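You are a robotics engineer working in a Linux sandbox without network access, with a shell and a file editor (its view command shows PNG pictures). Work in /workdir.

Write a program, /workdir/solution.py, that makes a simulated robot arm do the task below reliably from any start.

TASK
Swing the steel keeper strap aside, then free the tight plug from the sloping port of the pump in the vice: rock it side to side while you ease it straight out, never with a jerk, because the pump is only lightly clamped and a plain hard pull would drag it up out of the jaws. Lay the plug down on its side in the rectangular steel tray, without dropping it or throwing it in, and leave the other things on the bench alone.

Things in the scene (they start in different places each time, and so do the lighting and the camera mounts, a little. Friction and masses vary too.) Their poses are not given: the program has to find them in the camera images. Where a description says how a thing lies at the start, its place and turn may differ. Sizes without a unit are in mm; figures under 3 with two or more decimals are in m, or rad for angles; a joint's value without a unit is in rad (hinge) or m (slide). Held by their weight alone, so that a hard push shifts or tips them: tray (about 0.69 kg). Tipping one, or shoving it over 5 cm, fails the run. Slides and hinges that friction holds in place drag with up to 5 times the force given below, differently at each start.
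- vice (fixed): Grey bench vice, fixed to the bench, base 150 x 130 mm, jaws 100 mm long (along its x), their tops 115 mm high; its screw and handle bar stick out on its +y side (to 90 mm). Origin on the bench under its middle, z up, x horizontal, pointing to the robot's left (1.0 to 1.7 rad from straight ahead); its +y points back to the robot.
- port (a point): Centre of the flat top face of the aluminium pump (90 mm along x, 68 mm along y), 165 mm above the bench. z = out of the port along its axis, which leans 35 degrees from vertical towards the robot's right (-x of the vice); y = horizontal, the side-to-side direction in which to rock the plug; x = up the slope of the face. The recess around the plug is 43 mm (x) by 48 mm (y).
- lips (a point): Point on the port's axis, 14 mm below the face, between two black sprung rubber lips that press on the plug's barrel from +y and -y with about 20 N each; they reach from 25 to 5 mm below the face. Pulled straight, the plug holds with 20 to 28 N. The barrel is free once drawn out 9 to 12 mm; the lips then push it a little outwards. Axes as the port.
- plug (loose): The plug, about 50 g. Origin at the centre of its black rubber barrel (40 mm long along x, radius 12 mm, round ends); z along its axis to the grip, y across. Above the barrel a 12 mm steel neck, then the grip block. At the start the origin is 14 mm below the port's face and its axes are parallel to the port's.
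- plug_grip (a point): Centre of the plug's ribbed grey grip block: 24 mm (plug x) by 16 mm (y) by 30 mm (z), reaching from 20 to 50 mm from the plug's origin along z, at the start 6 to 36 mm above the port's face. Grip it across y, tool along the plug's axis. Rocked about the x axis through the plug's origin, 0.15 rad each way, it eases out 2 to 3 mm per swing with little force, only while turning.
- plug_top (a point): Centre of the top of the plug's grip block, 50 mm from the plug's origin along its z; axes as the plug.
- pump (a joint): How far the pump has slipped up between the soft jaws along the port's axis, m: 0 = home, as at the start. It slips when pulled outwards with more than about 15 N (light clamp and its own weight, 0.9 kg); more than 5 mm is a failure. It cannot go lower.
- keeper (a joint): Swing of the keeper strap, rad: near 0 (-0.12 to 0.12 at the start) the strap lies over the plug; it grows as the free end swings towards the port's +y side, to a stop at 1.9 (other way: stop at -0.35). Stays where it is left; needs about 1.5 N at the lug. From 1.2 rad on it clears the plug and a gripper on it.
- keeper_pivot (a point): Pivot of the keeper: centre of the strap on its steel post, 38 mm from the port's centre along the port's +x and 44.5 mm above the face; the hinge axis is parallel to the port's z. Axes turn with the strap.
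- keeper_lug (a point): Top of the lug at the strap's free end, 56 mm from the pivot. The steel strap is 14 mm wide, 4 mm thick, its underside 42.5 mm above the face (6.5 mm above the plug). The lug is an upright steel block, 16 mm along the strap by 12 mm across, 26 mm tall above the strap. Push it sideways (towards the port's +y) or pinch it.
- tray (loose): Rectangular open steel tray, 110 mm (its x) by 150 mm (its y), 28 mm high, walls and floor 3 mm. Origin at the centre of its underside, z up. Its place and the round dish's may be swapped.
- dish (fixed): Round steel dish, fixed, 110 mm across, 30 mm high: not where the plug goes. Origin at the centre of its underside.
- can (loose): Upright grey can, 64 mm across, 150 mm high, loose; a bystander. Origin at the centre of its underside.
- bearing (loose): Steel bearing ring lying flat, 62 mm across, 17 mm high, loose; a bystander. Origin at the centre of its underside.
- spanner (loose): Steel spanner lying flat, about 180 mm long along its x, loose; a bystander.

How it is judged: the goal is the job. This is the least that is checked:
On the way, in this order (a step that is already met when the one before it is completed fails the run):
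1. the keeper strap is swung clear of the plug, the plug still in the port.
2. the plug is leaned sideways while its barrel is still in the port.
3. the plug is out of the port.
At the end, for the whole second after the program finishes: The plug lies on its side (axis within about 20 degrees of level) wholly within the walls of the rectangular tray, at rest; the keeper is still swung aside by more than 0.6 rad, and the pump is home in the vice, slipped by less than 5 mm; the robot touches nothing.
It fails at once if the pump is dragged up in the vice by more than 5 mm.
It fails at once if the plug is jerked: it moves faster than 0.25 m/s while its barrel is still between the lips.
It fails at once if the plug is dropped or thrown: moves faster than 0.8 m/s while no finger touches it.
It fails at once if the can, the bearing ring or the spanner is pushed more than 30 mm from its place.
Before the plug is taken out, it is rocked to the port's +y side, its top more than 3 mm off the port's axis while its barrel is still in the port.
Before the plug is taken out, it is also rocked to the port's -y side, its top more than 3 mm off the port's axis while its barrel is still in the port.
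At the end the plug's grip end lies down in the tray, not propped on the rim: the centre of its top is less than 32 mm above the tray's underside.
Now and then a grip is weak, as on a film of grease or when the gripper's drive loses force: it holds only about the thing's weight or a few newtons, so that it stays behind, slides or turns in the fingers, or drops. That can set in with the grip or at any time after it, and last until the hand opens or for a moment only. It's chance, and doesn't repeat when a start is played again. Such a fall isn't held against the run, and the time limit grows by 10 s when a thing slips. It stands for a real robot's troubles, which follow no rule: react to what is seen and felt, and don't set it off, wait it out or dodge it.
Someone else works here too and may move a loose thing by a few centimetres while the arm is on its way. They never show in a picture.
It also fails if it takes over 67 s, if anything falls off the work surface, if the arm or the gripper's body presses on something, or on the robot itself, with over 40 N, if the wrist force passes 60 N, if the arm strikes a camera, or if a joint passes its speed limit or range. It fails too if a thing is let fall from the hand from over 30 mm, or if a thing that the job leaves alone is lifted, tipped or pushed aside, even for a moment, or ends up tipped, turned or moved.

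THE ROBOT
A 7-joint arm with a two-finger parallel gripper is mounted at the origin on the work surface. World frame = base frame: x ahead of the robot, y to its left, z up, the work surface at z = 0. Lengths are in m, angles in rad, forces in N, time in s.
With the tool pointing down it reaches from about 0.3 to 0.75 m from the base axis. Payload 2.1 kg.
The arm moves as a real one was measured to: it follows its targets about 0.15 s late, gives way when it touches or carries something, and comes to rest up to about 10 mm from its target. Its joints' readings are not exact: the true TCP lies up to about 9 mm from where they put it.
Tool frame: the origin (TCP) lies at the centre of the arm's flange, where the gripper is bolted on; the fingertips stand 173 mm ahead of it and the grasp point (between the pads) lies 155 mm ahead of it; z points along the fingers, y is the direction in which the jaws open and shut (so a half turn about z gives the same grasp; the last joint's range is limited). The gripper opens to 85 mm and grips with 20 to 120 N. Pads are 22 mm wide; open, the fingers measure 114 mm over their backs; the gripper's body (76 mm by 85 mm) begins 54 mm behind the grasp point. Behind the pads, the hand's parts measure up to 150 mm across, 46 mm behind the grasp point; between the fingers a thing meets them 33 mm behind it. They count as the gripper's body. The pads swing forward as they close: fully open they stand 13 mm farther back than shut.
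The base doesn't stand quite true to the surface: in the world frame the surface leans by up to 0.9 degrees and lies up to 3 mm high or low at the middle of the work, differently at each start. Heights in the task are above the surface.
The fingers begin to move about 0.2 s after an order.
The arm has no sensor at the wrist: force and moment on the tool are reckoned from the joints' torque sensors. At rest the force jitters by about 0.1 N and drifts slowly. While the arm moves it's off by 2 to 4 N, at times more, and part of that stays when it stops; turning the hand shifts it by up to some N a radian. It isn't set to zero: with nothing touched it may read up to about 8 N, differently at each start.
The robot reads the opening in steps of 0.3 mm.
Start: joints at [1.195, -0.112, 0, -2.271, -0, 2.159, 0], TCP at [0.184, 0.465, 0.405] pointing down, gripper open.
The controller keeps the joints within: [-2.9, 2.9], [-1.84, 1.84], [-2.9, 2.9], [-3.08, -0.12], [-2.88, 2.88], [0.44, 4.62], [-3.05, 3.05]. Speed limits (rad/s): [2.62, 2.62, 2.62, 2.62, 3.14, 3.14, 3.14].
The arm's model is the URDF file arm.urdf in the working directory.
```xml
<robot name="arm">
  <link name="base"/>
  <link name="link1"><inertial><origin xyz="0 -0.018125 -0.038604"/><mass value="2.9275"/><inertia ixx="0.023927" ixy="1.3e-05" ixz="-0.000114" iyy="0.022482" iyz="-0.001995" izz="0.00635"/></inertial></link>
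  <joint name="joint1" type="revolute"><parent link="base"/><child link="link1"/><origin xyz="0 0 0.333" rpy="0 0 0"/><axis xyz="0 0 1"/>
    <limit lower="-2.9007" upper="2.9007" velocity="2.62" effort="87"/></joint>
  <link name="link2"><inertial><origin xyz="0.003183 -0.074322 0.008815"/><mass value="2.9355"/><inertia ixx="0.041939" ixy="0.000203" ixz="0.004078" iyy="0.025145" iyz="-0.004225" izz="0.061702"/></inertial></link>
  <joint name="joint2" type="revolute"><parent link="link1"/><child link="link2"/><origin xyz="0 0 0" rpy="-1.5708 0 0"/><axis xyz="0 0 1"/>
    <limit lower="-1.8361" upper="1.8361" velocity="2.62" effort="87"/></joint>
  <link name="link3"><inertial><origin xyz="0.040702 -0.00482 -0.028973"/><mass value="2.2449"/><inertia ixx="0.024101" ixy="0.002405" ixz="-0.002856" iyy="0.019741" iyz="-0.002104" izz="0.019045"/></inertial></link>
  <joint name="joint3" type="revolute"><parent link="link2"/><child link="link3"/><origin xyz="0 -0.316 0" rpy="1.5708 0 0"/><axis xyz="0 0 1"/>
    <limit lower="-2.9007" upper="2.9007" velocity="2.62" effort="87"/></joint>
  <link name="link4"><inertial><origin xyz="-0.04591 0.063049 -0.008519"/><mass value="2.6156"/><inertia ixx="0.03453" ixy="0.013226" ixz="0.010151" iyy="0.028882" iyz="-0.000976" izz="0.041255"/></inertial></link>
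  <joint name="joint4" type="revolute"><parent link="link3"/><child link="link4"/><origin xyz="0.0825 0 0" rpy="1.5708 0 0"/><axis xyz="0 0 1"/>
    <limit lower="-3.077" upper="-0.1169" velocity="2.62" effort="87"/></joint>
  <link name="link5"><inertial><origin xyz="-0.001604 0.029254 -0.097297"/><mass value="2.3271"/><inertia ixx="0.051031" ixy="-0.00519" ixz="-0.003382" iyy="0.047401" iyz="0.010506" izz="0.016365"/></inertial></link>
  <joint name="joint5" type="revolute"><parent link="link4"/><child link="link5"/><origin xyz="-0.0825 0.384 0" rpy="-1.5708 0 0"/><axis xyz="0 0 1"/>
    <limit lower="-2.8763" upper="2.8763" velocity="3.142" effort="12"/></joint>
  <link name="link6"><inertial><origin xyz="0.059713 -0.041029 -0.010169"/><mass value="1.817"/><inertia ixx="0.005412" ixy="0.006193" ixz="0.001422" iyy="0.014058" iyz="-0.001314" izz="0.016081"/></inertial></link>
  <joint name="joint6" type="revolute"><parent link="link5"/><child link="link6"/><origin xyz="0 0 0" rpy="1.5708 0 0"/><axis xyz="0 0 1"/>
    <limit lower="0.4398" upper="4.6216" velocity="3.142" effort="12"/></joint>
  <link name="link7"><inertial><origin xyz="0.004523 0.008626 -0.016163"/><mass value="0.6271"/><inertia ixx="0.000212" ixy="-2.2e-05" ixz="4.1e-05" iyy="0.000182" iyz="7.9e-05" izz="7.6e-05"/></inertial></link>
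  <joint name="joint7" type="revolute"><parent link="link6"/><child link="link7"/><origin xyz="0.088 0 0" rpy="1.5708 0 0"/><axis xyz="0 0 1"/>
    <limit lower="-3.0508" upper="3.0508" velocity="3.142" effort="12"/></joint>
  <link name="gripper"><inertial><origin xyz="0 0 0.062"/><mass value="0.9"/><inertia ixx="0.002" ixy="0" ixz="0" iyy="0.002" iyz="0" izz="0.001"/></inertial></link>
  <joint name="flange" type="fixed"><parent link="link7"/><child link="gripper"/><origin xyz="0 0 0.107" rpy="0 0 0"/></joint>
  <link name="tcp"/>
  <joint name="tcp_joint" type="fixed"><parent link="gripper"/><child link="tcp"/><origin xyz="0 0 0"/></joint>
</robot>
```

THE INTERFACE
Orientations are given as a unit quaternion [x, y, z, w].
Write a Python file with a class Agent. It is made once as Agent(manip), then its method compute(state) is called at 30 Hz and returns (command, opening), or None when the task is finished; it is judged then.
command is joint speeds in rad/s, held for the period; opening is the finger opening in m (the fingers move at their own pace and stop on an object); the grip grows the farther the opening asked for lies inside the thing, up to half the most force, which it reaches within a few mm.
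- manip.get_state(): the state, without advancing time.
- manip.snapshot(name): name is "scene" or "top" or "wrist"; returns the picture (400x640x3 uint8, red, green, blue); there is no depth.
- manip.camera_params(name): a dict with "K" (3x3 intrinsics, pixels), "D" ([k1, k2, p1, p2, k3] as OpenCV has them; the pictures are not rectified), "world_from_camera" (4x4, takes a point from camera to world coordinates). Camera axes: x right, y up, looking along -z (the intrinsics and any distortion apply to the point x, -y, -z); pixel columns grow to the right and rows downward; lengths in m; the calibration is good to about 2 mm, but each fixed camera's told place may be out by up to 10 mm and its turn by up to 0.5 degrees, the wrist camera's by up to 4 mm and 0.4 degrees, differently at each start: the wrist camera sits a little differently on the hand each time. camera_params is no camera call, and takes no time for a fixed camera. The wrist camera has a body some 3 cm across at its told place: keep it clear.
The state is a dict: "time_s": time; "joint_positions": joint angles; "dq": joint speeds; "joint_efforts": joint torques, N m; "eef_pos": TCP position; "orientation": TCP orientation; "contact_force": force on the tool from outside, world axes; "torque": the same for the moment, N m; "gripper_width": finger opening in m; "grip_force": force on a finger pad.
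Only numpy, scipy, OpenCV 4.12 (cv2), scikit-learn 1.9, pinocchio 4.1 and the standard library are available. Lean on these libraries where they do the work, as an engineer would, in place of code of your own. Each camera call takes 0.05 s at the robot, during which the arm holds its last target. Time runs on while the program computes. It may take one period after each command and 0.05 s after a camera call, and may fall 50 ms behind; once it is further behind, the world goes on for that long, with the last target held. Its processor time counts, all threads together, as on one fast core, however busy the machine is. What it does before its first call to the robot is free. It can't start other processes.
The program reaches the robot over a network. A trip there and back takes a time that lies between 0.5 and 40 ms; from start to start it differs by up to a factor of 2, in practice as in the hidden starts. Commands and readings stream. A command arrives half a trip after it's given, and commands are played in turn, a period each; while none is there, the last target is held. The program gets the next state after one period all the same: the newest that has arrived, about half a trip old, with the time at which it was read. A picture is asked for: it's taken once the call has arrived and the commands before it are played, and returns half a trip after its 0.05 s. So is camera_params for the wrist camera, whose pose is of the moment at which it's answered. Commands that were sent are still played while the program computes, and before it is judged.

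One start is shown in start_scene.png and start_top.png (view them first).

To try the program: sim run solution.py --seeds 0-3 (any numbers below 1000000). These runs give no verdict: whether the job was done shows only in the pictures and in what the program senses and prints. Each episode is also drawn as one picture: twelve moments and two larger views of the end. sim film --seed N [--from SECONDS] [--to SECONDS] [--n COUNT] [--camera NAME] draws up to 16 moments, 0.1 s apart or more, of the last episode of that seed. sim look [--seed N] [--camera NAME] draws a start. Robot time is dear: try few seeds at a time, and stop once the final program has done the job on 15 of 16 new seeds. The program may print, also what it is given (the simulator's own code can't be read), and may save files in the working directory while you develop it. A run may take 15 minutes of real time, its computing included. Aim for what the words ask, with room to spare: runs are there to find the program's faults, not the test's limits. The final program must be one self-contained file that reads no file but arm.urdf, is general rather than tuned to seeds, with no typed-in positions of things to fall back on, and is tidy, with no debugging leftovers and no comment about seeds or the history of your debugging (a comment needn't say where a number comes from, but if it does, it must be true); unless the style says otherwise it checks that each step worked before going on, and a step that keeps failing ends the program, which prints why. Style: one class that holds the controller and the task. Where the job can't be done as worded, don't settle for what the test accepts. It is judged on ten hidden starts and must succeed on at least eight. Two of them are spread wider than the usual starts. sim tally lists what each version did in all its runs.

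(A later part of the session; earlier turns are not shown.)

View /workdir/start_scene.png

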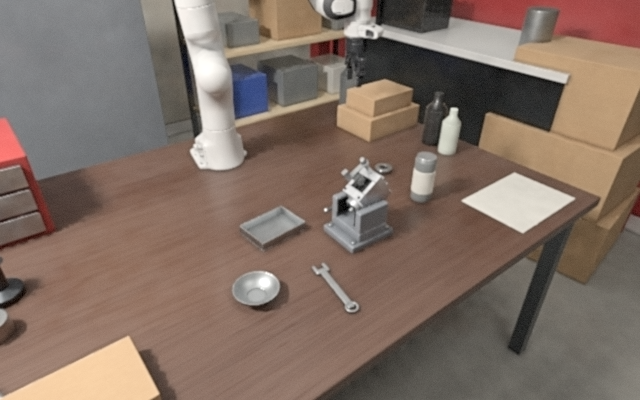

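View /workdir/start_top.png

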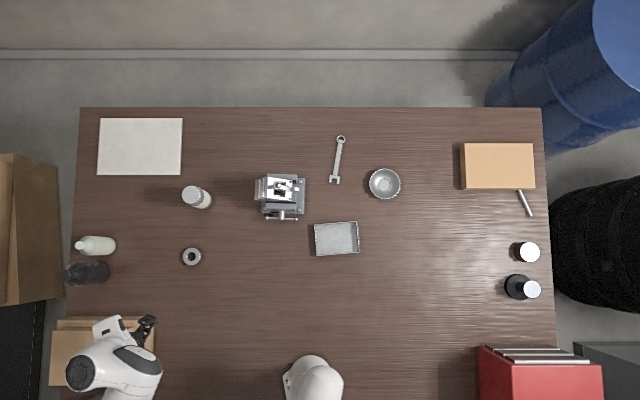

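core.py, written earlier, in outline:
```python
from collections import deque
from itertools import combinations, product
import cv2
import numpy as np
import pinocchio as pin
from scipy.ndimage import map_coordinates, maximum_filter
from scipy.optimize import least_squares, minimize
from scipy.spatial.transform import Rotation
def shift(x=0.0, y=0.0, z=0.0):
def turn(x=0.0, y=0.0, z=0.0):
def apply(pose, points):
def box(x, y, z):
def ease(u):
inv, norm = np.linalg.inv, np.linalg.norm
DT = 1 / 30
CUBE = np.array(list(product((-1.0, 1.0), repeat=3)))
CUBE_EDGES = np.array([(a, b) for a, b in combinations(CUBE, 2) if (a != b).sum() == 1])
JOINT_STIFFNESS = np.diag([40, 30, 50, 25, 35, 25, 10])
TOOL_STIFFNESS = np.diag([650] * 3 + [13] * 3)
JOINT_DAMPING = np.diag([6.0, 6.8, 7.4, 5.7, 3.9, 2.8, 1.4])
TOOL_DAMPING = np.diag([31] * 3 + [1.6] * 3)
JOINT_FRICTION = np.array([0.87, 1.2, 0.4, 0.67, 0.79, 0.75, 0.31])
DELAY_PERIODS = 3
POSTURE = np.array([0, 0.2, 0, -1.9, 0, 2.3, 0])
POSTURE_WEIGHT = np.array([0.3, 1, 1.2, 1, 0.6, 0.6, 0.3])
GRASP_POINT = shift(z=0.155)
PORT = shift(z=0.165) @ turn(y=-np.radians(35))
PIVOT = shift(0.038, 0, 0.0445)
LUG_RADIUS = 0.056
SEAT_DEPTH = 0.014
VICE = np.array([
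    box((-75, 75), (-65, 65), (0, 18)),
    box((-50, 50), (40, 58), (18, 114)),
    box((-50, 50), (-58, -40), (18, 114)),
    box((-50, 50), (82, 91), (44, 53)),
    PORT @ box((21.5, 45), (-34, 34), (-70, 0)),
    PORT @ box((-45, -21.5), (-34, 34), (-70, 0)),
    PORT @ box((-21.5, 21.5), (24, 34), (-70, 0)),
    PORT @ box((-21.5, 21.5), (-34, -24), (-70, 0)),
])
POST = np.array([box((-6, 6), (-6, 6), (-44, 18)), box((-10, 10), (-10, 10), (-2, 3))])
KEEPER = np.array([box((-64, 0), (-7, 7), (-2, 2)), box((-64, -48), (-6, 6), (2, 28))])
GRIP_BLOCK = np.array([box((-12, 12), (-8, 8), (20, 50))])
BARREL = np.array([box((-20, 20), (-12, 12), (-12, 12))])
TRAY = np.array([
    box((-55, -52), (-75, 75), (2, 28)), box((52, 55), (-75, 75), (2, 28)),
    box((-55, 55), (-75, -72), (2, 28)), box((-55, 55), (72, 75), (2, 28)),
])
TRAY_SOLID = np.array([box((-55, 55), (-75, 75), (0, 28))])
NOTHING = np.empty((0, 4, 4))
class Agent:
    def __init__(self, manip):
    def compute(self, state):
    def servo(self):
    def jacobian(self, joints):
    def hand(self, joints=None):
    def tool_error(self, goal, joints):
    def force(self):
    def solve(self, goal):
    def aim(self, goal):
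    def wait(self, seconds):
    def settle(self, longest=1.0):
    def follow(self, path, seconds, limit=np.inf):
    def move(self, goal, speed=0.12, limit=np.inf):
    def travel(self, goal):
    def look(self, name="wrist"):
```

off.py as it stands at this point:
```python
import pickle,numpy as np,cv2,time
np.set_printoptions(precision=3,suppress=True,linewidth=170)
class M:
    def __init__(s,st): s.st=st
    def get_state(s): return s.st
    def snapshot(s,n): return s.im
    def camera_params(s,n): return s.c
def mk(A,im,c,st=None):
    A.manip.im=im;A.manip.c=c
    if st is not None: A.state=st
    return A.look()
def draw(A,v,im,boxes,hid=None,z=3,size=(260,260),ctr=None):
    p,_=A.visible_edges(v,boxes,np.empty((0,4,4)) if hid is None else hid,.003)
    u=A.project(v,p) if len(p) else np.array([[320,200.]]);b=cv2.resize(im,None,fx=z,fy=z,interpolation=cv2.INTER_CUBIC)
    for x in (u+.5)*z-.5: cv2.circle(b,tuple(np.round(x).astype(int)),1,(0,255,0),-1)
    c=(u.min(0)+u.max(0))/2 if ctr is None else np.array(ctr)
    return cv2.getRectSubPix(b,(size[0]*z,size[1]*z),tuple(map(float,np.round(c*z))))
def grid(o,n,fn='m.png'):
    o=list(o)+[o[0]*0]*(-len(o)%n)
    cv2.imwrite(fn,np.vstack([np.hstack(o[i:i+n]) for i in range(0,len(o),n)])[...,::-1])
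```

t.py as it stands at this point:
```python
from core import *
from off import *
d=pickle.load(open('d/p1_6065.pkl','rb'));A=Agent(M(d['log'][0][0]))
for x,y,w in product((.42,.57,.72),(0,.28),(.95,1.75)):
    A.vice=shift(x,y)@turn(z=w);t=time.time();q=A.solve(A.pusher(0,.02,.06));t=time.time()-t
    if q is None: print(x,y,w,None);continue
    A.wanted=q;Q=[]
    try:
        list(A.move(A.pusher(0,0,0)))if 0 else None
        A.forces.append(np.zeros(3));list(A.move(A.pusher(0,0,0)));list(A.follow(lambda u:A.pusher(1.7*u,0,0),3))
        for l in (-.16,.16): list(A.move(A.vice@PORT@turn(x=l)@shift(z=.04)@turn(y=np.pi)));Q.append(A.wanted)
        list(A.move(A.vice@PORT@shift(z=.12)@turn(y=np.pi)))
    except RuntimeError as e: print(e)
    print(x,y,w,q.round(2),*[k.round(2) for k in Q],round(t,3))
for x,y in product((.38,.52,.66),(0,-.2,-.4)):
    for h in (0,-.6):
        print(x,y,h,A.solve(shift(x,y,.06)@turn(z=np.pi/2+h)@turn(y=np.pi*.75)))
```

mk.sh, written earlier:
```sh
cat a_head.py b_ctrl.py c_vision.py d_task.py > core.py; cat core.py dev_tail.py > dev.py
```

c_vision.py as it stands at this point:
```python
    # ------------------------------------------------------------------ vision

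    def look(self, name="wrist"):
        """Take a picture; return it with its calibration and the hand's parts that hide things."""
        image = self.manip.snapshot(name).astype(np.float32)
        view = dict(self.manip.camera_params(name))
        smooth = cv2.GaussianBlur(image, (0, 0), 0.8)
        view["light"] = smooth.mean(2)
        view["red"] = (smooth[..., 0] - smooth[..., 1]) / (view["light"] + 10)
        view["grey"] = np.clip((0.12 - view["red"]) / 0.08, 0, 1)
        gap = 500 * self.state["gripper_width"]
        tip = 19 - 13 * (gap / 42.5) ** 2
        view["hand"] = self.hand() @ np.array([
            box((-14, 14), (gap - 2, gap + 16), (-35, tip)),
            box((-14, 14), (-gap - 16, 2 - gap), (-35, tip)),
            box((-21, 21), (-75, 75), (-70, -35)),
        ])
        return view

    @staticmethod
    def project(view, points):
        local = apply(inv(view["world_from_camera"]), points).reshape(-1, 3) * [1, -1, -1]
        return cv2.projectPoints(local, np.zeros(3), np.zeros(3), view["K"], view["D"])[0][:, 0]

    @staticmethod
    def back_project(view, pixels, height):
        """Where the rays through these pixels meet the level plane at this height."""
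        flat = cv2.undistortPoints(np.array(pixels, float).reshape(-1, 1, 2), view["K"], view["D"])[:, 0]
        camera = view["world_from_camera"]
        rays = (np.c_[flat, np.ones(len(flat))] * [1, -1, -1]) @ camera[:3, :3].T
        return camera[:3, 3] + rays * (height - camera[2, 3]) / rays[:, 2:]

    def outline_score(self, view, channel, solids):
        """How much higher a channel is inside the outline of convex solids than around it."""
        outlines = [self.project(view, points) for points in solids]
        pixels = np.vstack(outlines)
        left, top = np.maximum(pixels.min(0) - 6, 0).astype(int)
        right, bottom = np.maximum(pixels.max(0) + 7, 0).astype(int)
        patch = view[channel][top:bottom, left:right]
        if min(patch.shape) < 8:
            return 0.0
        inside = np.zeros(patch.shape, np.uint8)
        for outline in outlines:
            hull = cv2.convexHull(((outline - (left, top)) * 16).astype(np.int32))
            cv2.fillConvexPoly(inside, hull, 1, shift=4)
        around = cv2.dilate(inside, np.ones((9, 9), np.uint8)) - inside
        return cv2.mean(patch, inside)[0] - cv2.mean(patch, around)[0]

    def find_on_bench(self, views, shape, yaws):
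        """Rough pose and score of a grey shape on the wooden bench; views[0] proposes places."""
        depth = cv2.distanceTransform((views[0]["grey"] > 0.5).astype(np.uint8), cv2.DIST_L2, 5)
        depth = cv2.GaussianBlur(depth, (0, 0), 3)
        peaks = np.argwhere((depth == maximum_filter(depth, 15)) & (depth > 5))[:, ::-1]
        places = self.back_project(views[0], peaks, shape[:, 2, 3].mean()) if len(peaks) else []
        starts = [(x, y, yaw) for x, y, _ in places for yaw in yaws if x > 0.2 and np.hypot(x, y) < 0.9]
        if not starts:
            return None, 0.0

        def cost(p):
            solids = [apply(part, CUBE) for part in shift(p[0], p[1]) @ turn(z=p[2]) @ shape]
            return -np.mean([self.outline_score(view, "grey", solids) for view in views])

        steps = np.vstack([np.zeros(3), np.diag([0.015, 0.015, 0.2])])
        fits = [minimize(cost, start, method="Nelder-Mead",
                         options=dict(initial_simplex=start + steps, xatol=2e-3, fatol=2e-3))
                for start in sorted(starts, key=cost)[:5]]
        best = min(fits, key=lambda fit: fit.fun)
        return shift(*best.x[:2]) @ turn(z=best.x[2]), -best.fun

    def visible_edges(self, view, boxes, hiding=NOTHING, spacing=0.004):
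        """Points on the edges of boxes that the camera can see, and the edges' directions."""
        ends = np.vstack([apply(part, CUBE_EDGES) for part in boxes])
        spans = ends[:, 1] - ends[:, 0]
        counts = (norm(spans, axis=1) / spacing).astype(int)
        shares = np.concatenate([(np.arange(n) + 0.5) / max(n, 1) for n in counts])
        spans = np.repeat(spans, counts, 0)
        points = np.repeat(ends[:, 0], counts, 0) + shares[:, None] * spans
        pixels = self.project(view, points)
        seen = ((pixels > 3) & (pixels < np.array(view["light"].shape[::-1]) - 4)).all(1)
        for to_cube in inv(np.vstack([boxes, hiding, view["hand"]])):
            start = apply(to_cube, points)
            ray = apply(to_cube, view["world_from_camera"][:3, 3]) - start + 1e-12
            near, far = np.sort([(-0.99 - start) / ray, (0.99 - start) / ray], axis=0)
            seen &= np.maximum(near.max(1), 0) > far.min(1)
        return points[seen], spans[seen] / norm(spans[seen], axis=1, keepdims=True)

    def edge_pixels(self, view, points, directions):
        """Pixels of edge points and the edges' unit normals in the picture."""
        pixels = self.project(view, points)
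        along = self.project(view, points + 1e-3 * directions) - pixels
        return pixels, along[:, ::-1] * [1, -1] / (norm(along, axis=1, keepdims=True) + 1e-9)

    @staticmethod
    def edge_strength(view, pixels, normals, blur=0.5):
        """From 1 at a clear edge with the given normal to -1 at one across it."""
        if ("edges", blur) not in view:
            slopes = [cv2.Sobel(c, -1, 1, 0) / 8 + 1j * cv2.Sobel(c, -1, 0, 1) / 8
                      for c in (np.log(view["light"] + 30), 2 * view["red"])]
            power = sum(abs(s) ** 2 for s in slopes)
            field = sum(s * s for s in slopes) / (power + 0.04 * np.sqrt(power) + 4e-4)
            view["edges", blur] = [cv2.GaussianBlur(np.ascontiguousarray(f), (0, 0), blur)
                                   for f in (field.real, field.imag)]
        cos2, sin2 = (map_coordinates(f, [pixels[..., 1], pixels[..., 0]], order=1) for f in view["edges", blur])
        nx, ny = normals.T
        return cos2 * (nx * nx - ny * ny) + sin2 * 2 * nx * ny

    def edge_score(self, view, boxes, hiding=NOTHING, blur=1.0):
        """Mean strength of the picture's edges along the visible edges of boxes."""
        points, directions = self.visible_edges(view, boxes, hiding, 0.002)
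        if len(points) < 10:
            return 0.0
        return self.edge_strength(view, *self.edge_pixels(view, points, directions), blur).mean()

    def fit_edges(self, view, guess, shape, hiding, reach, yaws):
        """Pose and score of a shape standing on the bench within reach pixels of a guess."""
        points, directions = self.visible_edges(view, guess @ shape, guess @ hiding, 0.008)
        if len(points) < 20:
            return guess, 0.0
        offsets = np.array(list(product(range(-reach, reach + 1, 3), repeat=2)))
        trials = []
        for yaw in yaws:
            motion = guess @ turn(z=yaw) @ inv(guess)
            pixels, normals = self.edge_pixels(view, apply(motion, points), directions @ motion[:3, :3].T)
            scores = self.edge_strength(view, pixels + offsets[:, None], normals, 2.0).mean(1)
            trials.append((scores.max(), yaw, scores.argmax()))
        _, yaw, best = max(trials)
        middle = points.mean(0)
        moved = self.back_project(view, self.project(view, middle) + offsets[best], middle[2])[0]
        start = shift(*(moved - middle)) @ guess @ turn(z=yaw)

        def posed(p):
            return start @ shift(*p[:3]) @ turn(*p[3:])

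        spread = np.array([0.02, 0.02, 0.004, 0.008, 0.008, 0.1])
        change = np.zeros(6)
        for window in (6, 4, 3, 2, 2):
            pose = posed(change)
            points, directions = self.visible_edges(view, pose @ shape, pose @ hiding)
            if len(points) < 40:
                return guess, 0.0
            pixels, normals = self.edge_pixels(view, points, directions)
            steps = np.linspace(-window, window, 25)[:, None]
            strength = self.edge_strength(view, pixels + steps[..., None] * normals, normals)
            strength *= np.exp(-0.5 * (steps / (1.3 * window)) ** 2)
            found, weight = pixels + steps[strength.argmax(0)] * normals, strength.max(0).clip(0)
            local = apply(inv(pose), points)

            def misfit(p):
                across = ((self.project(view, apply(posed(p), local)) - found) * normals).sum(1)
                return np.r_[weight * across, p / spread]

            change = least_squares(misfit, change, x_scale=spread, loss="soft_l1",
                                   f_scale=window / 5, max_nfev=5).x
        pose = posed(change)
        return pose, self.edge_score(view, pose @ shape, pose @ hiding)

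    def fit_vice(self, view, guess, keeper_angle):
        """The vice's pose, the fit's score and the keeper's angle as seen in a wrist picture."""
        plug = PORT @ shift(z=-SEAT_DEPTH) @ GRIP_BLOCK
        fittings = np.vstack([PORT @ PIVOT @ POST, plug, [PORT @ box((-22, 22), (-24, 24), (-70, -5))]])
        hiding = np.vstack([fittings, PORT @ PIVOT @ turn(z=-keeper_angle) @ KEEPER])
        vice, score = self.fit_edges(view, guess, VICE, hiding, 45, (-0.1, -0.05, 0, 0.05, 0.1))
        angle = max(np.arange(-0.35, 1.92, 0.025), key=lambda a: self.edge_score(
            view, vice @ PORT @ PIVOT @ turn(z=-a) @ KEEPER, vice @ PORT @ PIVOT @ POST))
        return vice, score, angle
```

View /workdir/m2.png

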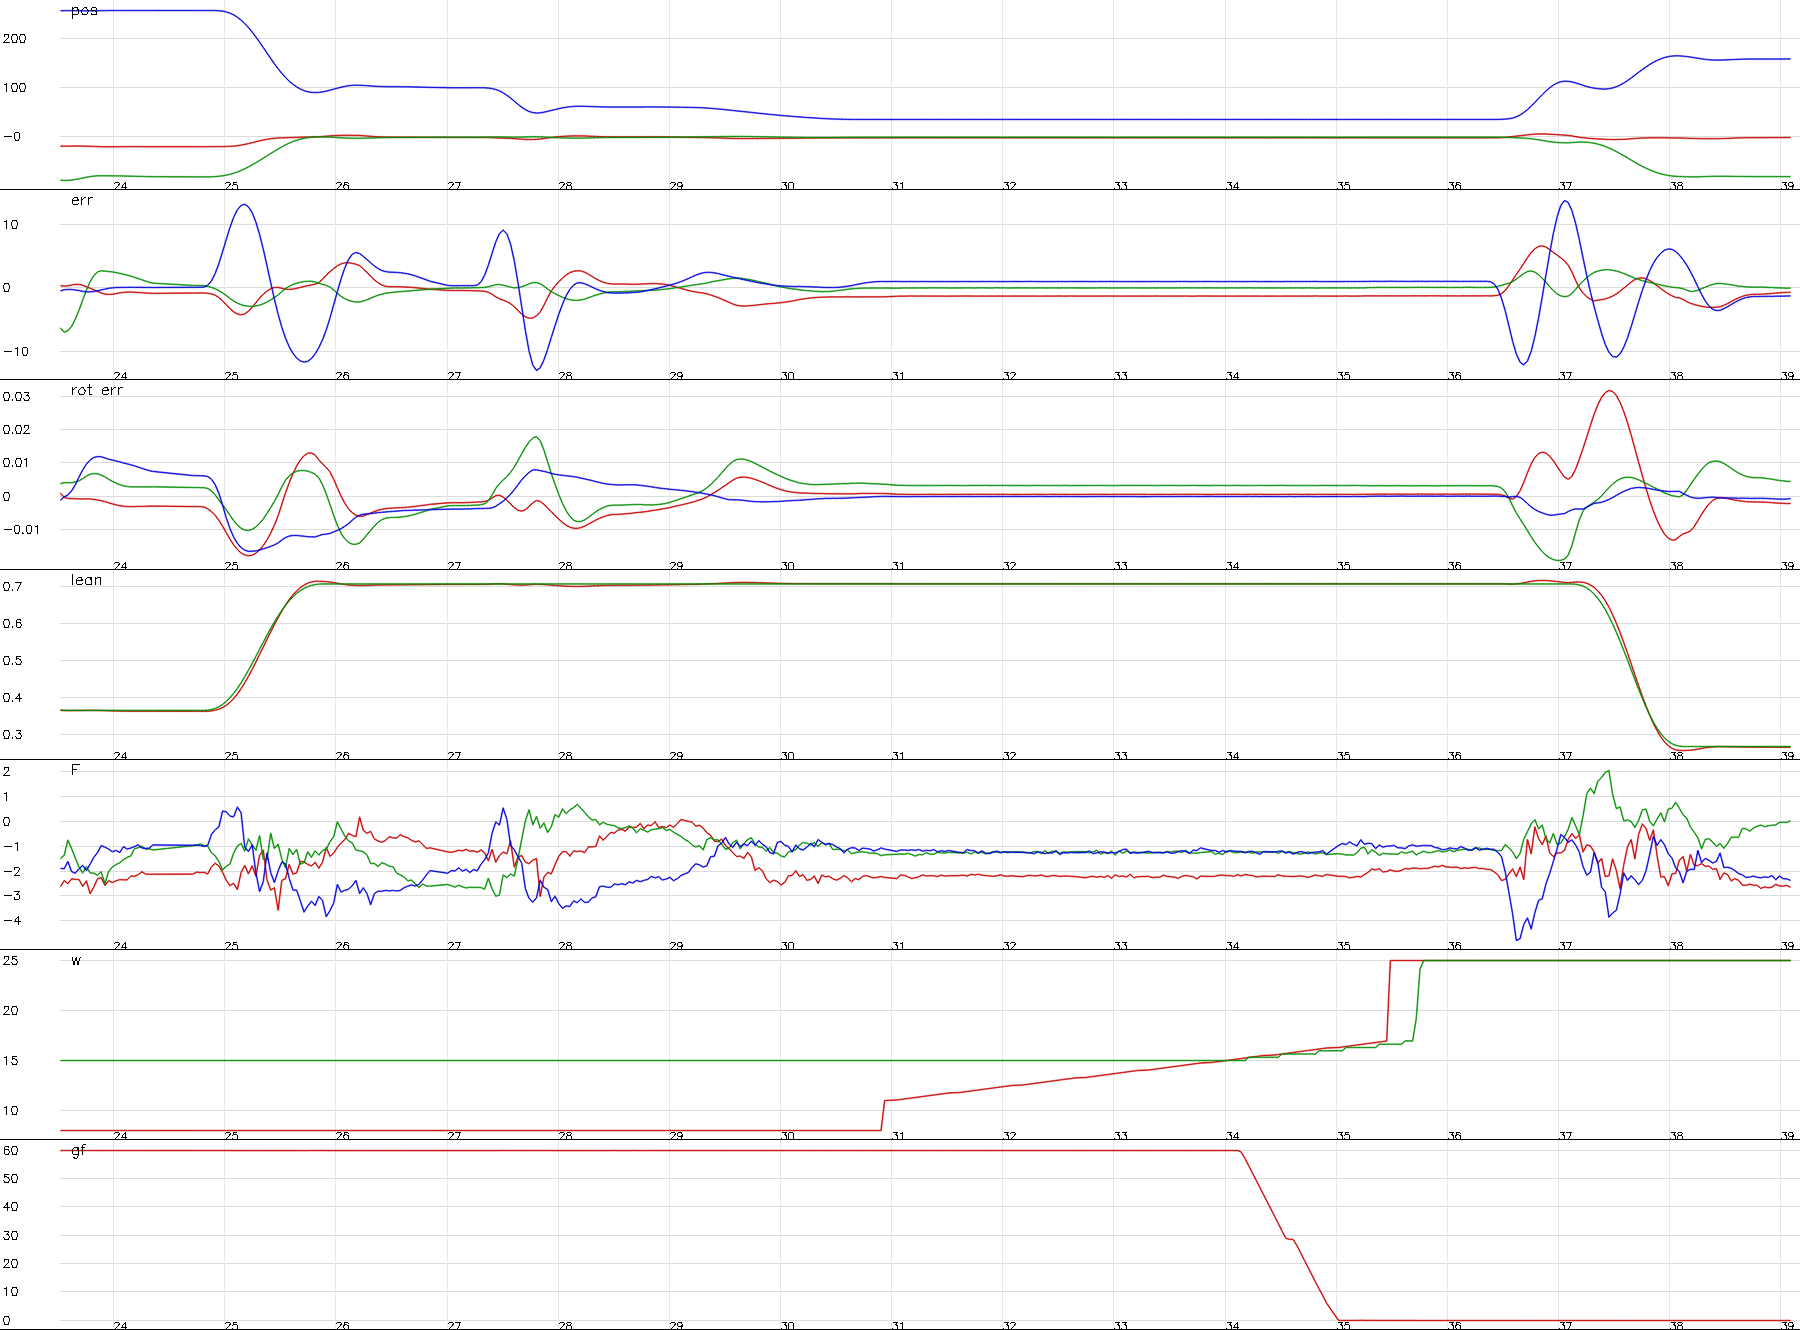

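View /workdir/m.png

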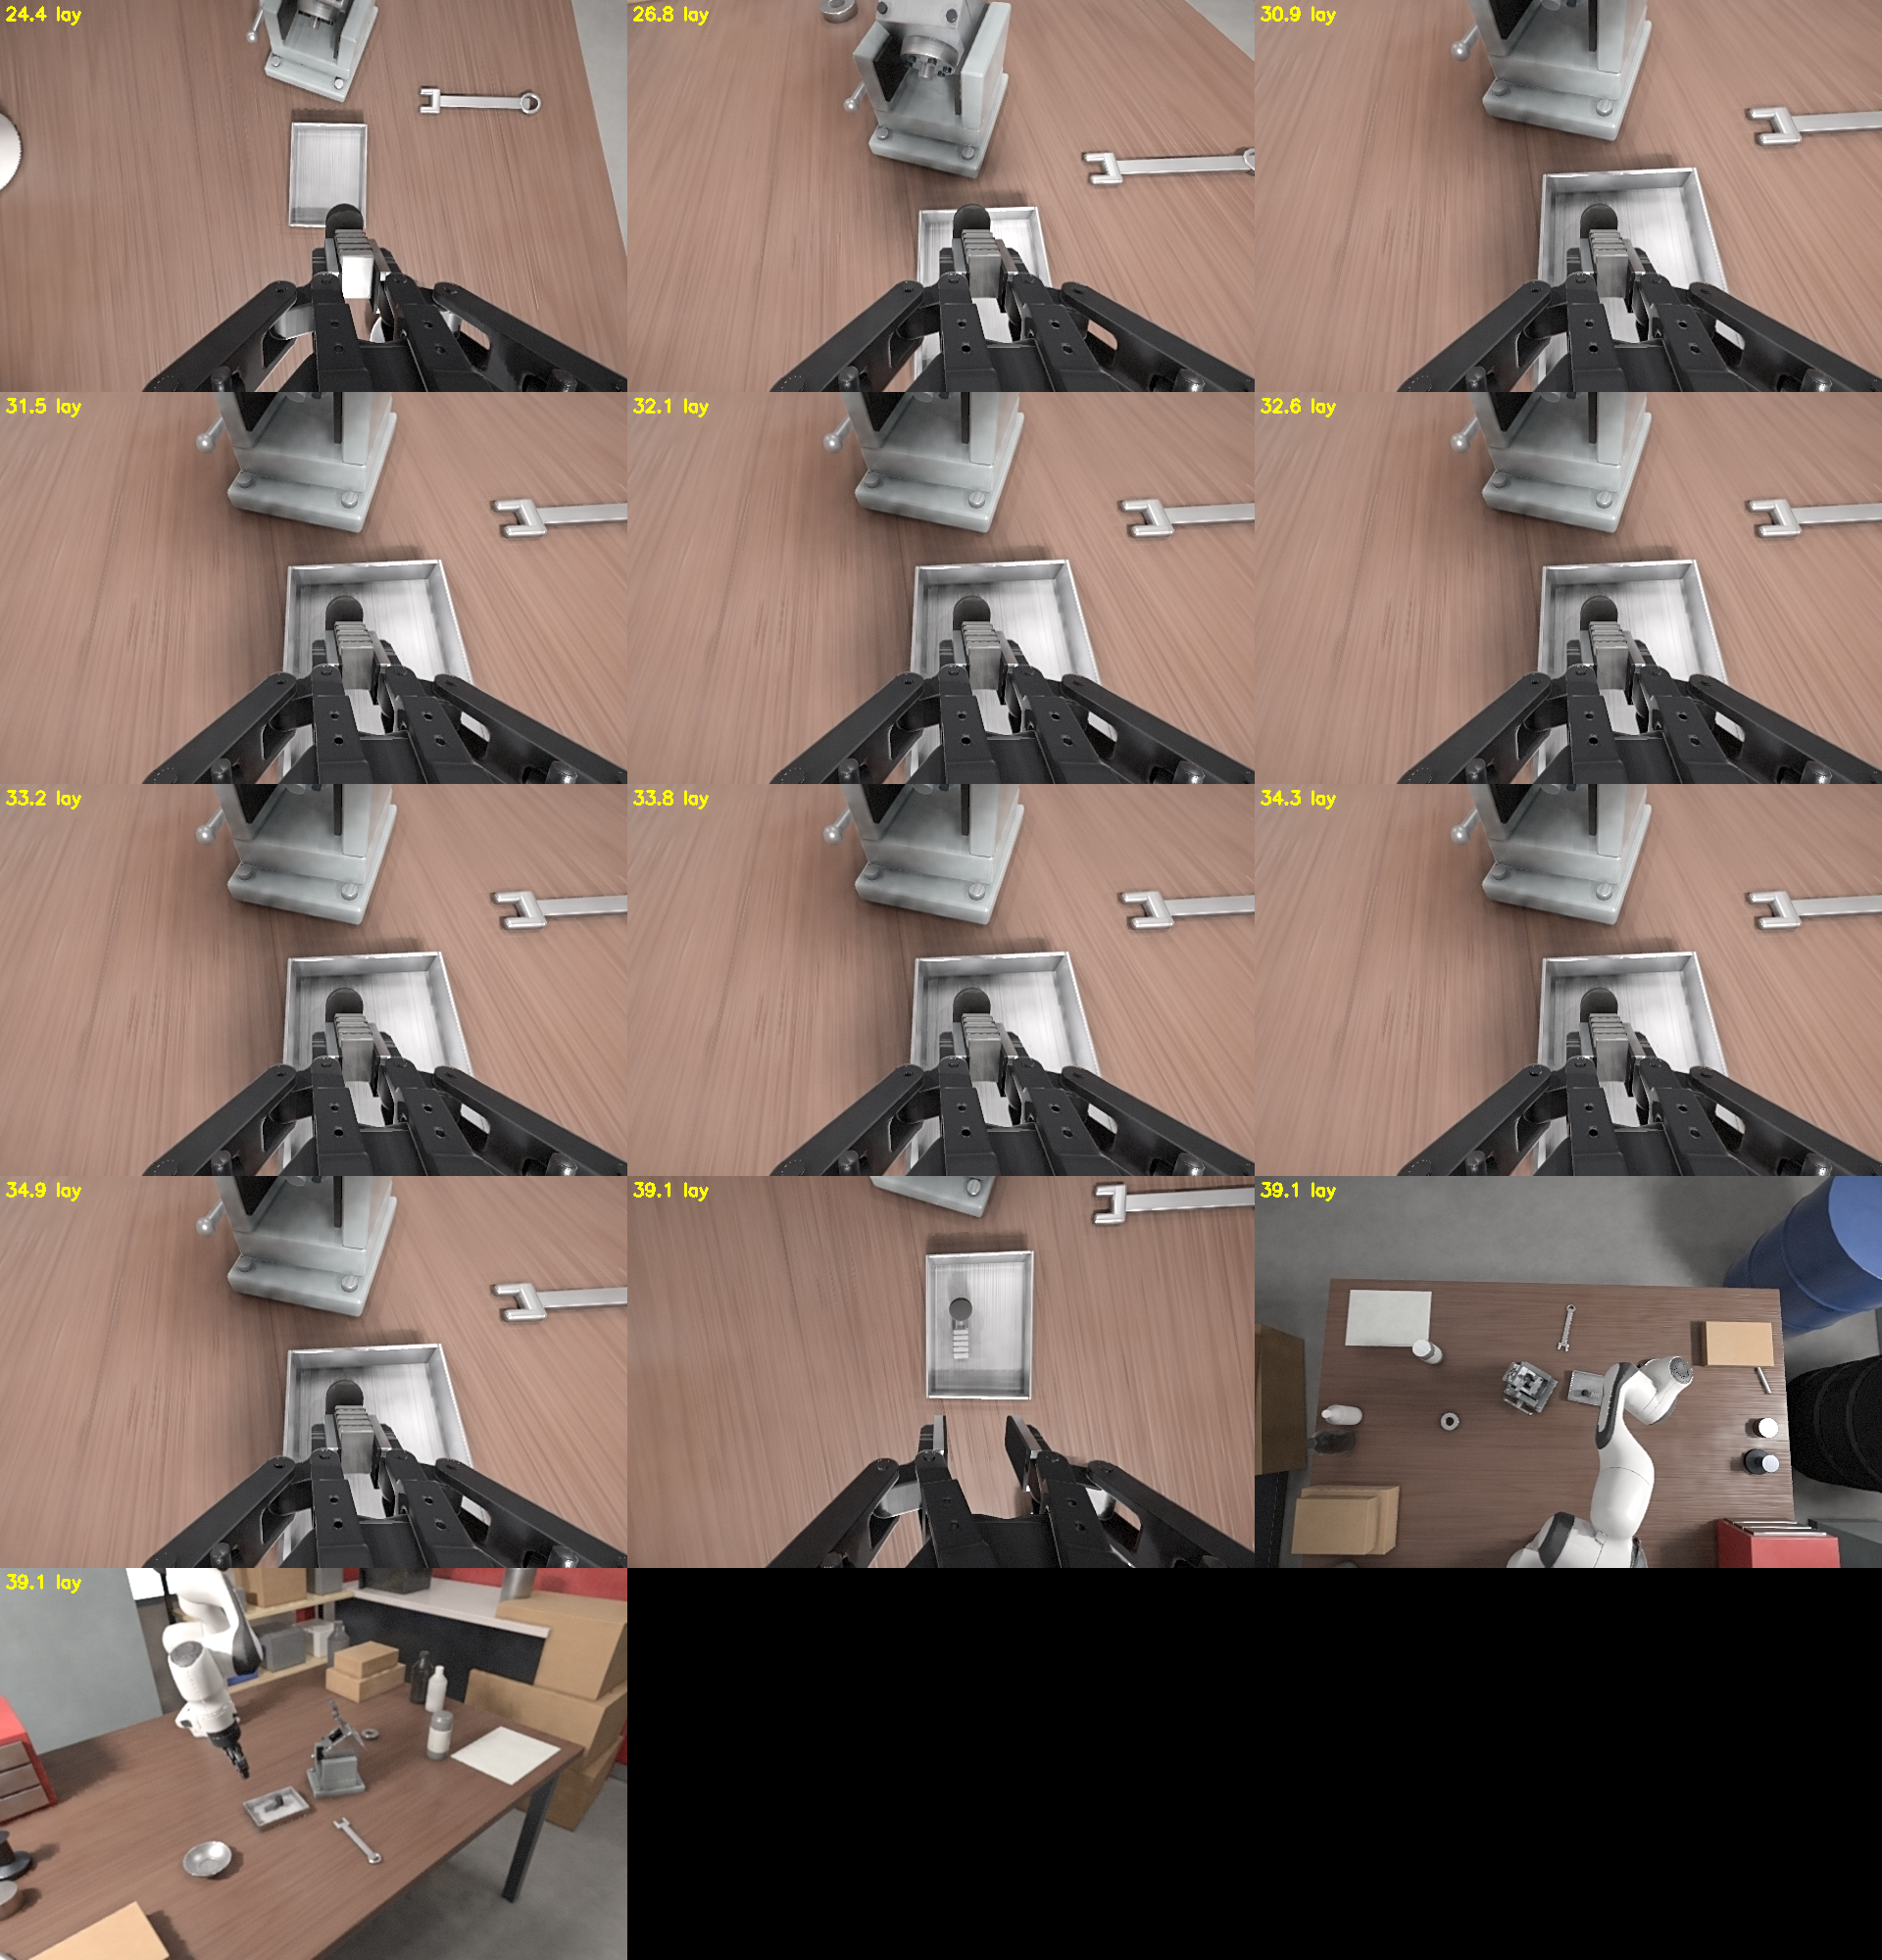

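```bash
cd /workdir; cat > t.py <<'E'
from core import *
from off import *
d=pickle.load(open('d/r_79962.pkl','rb'));A=Agent(M(d['L'][0][0]))
def run():
    o=[]
    for v in d['V']:
        t=round(v['st']['time_s'],1)
        if v['name']=='wrist' and t in(24.4,26.8,30.9,39.1):
            w=mk(A,v['im'],v['c'],v['st']);g=d['tray'].copy();g[2,3]=0
            p,s=A.fit_edges(w,g,TRAY,NOTHING,60,np.arange(-.3,.31,.06));print(t,p[:3,3]*1e3,pin.rpy.matrixToRpy(p[:3,:3]),round(s,2));o.append(draw(A,w,v['im'],p@TRAY,size=(220,170),z=4))
        if v['name']=='wrist' and t<16:
            w=mk(A,v['im'],v['c'],v['st']);p,s,a=A.fit_vice(w,d['V'][2]['vice'],0 if t<5 else 1.7);print(t,(p@PORT)[:3,3]*1e3,pin.rpy.matrixToRpy(p[:3,:3]),round(s,2),round(a,2))
    for f in (6065,5735,5633):
        e=pickle.load(open(f'd/p1_{f}.pkl','rb'));P=[]
        for k in range(2,10):
            p,s,a=A.fit_vice(mk(A,*e['views'][k]),shift(*e['x'][:2])@turn(z=e['x'][2]),0);P.append(np.r_[(p@PORT)[:3,3]*1e3,pin.rpy.matrixToRpy(p[:3,:3]),s,a])
        print(np.mean(P,0),np.std(P,0))
    grid(o,2)
run()
E
python t.py; python - <<'E'
s=open('c_vision.py').read()
s=s.replace("""            slopes = [cv2.Sobel(c, -1, 1, 0) / 8 + 1j * cv2.Sobel(c, -1, 0, 1) / 8
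                      for c in (np.log(view["light"] + 30), 2 * view["red"])]
""","""            slopes = [(cv2.Sobel(c, -1, 1, 0) + 1j * cv2.Sobel(c, -1, 0, 1)) / 8
                      for c in (view["light"], 2 * view["red"])]
""").replace("0.04 * np.sqrt(power) + 4e-4","8 * np.sqrt(power) + 9")
s=s.replace("""        view["red"] = (smooth[..., 0] - smooth[..., 1]) / (view["light"] + 10)
        view["grey"] = np.clip((0.12 - view["red"]) / 0.08, 0, 1)""","""        view["red"] = smooth[..., 0] - smooth[..., 1]
        view["grey"] = np.clip((0.12 - view["red"] / (view["light"] + 10)) / 0.08, 0, 1)""").replace("(0, 0), 0.8)","(0, 0), 0.7)")
open('c_vision.py','w').write(s)
E
sh mk.sh; echo; python t.py
```

View /workdir/m.png

```text
4.1 [563.134  80.309 166.839] [-0.013 -0.011  1.026] 0.53 -0.12
11.8 [558.627  78.756 163.06 ] [-0.007 -0.008  1.041] 0.49 1.7
13.2 [558.271  79.336 164.318] [-0.007 -0.007  1.036] 0.47 1.68
15.2 [557.54   79.802 163.259] [-0.008 -0.016  1.028] 0.45 1.7
24.4 [ 536.623 -129.897    7.296] [ 0.097  0.078 -0.183] 0.57
26.8 [ 548.62  -139.671    4.422] [-0.002  0.102 -0.163] 0.46
30.9 [ 550.37  -137.649   -2.453] [ 0.004  0.085 -0.158] 0.51
39.1 [ 551.403 -139.478    5.797] [-0.004  0.097 -0.186] 0.55
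[619.608 203.554 164.501  -0.003   0.003   1.657   0.41   -0.091] [1.075 0.767 4.59  0.003 0.012 0.044 0.06  0.035]
[569.817  56.196 169.702  -0.006  -0.01    0.992   0.397   0.231] [0.785 1.116 1.754 0.004 0.005 0.004 0.027 0.48 ]
[556.761  83.655 164.959  -0.006  -0.005   1.042   0.411  -0.078] [0.554 0.834 1.565 0.004 0.006 0.001 0.02  0.023]

4.1 [564.079  80.831 165.821] [-0.009 -0.009  1.032] 0.48 -0.12
11.8 [558.831  78.934 162.577] [-0.005 -0.006  1.043] 0.49 1.7
13.2 [558.305  79.271 163.925] [-0.003 -0.009  1.038] 0.45 1.7
15.2 [557.693  79.985 162.563] [-0.004 -0.017  1.029] 0.42 1.7
24.4 [ 535.996 -132.335    8.432] [-0.003  0.088 -0.182] 0.54
26.8 [ 548.646 -138.947    2.357] [-0.001  0.093 -0.169] 0.44
30.9 [ 550.307 -137.525   -3.446] [ 0.012  0.085 -0.163] 0.5
39.1 [ 551.775 -139.116    4.036] [-0.006  0.095 -0.183] 0.54
[619.612 203.439 163.862  -0.004   0.007   1.65    0.374  -0.1  ] [0.929 0.734 4.162 0.002 0.015 0.04  0.065 0.031]
[569.939  56.471 169.175  -0.005  -0.01    0.993   0.385   0.241] [0.748 1.151 1.701 0.004 0.005 0.003 0.021 0.476]
[556.913  83.986 164.301  -0.006  -0.005   1.042   0.4    -0.078] [0.59  0.928 1.32  0.004 0.006 0.003 0.013 0.023]
```

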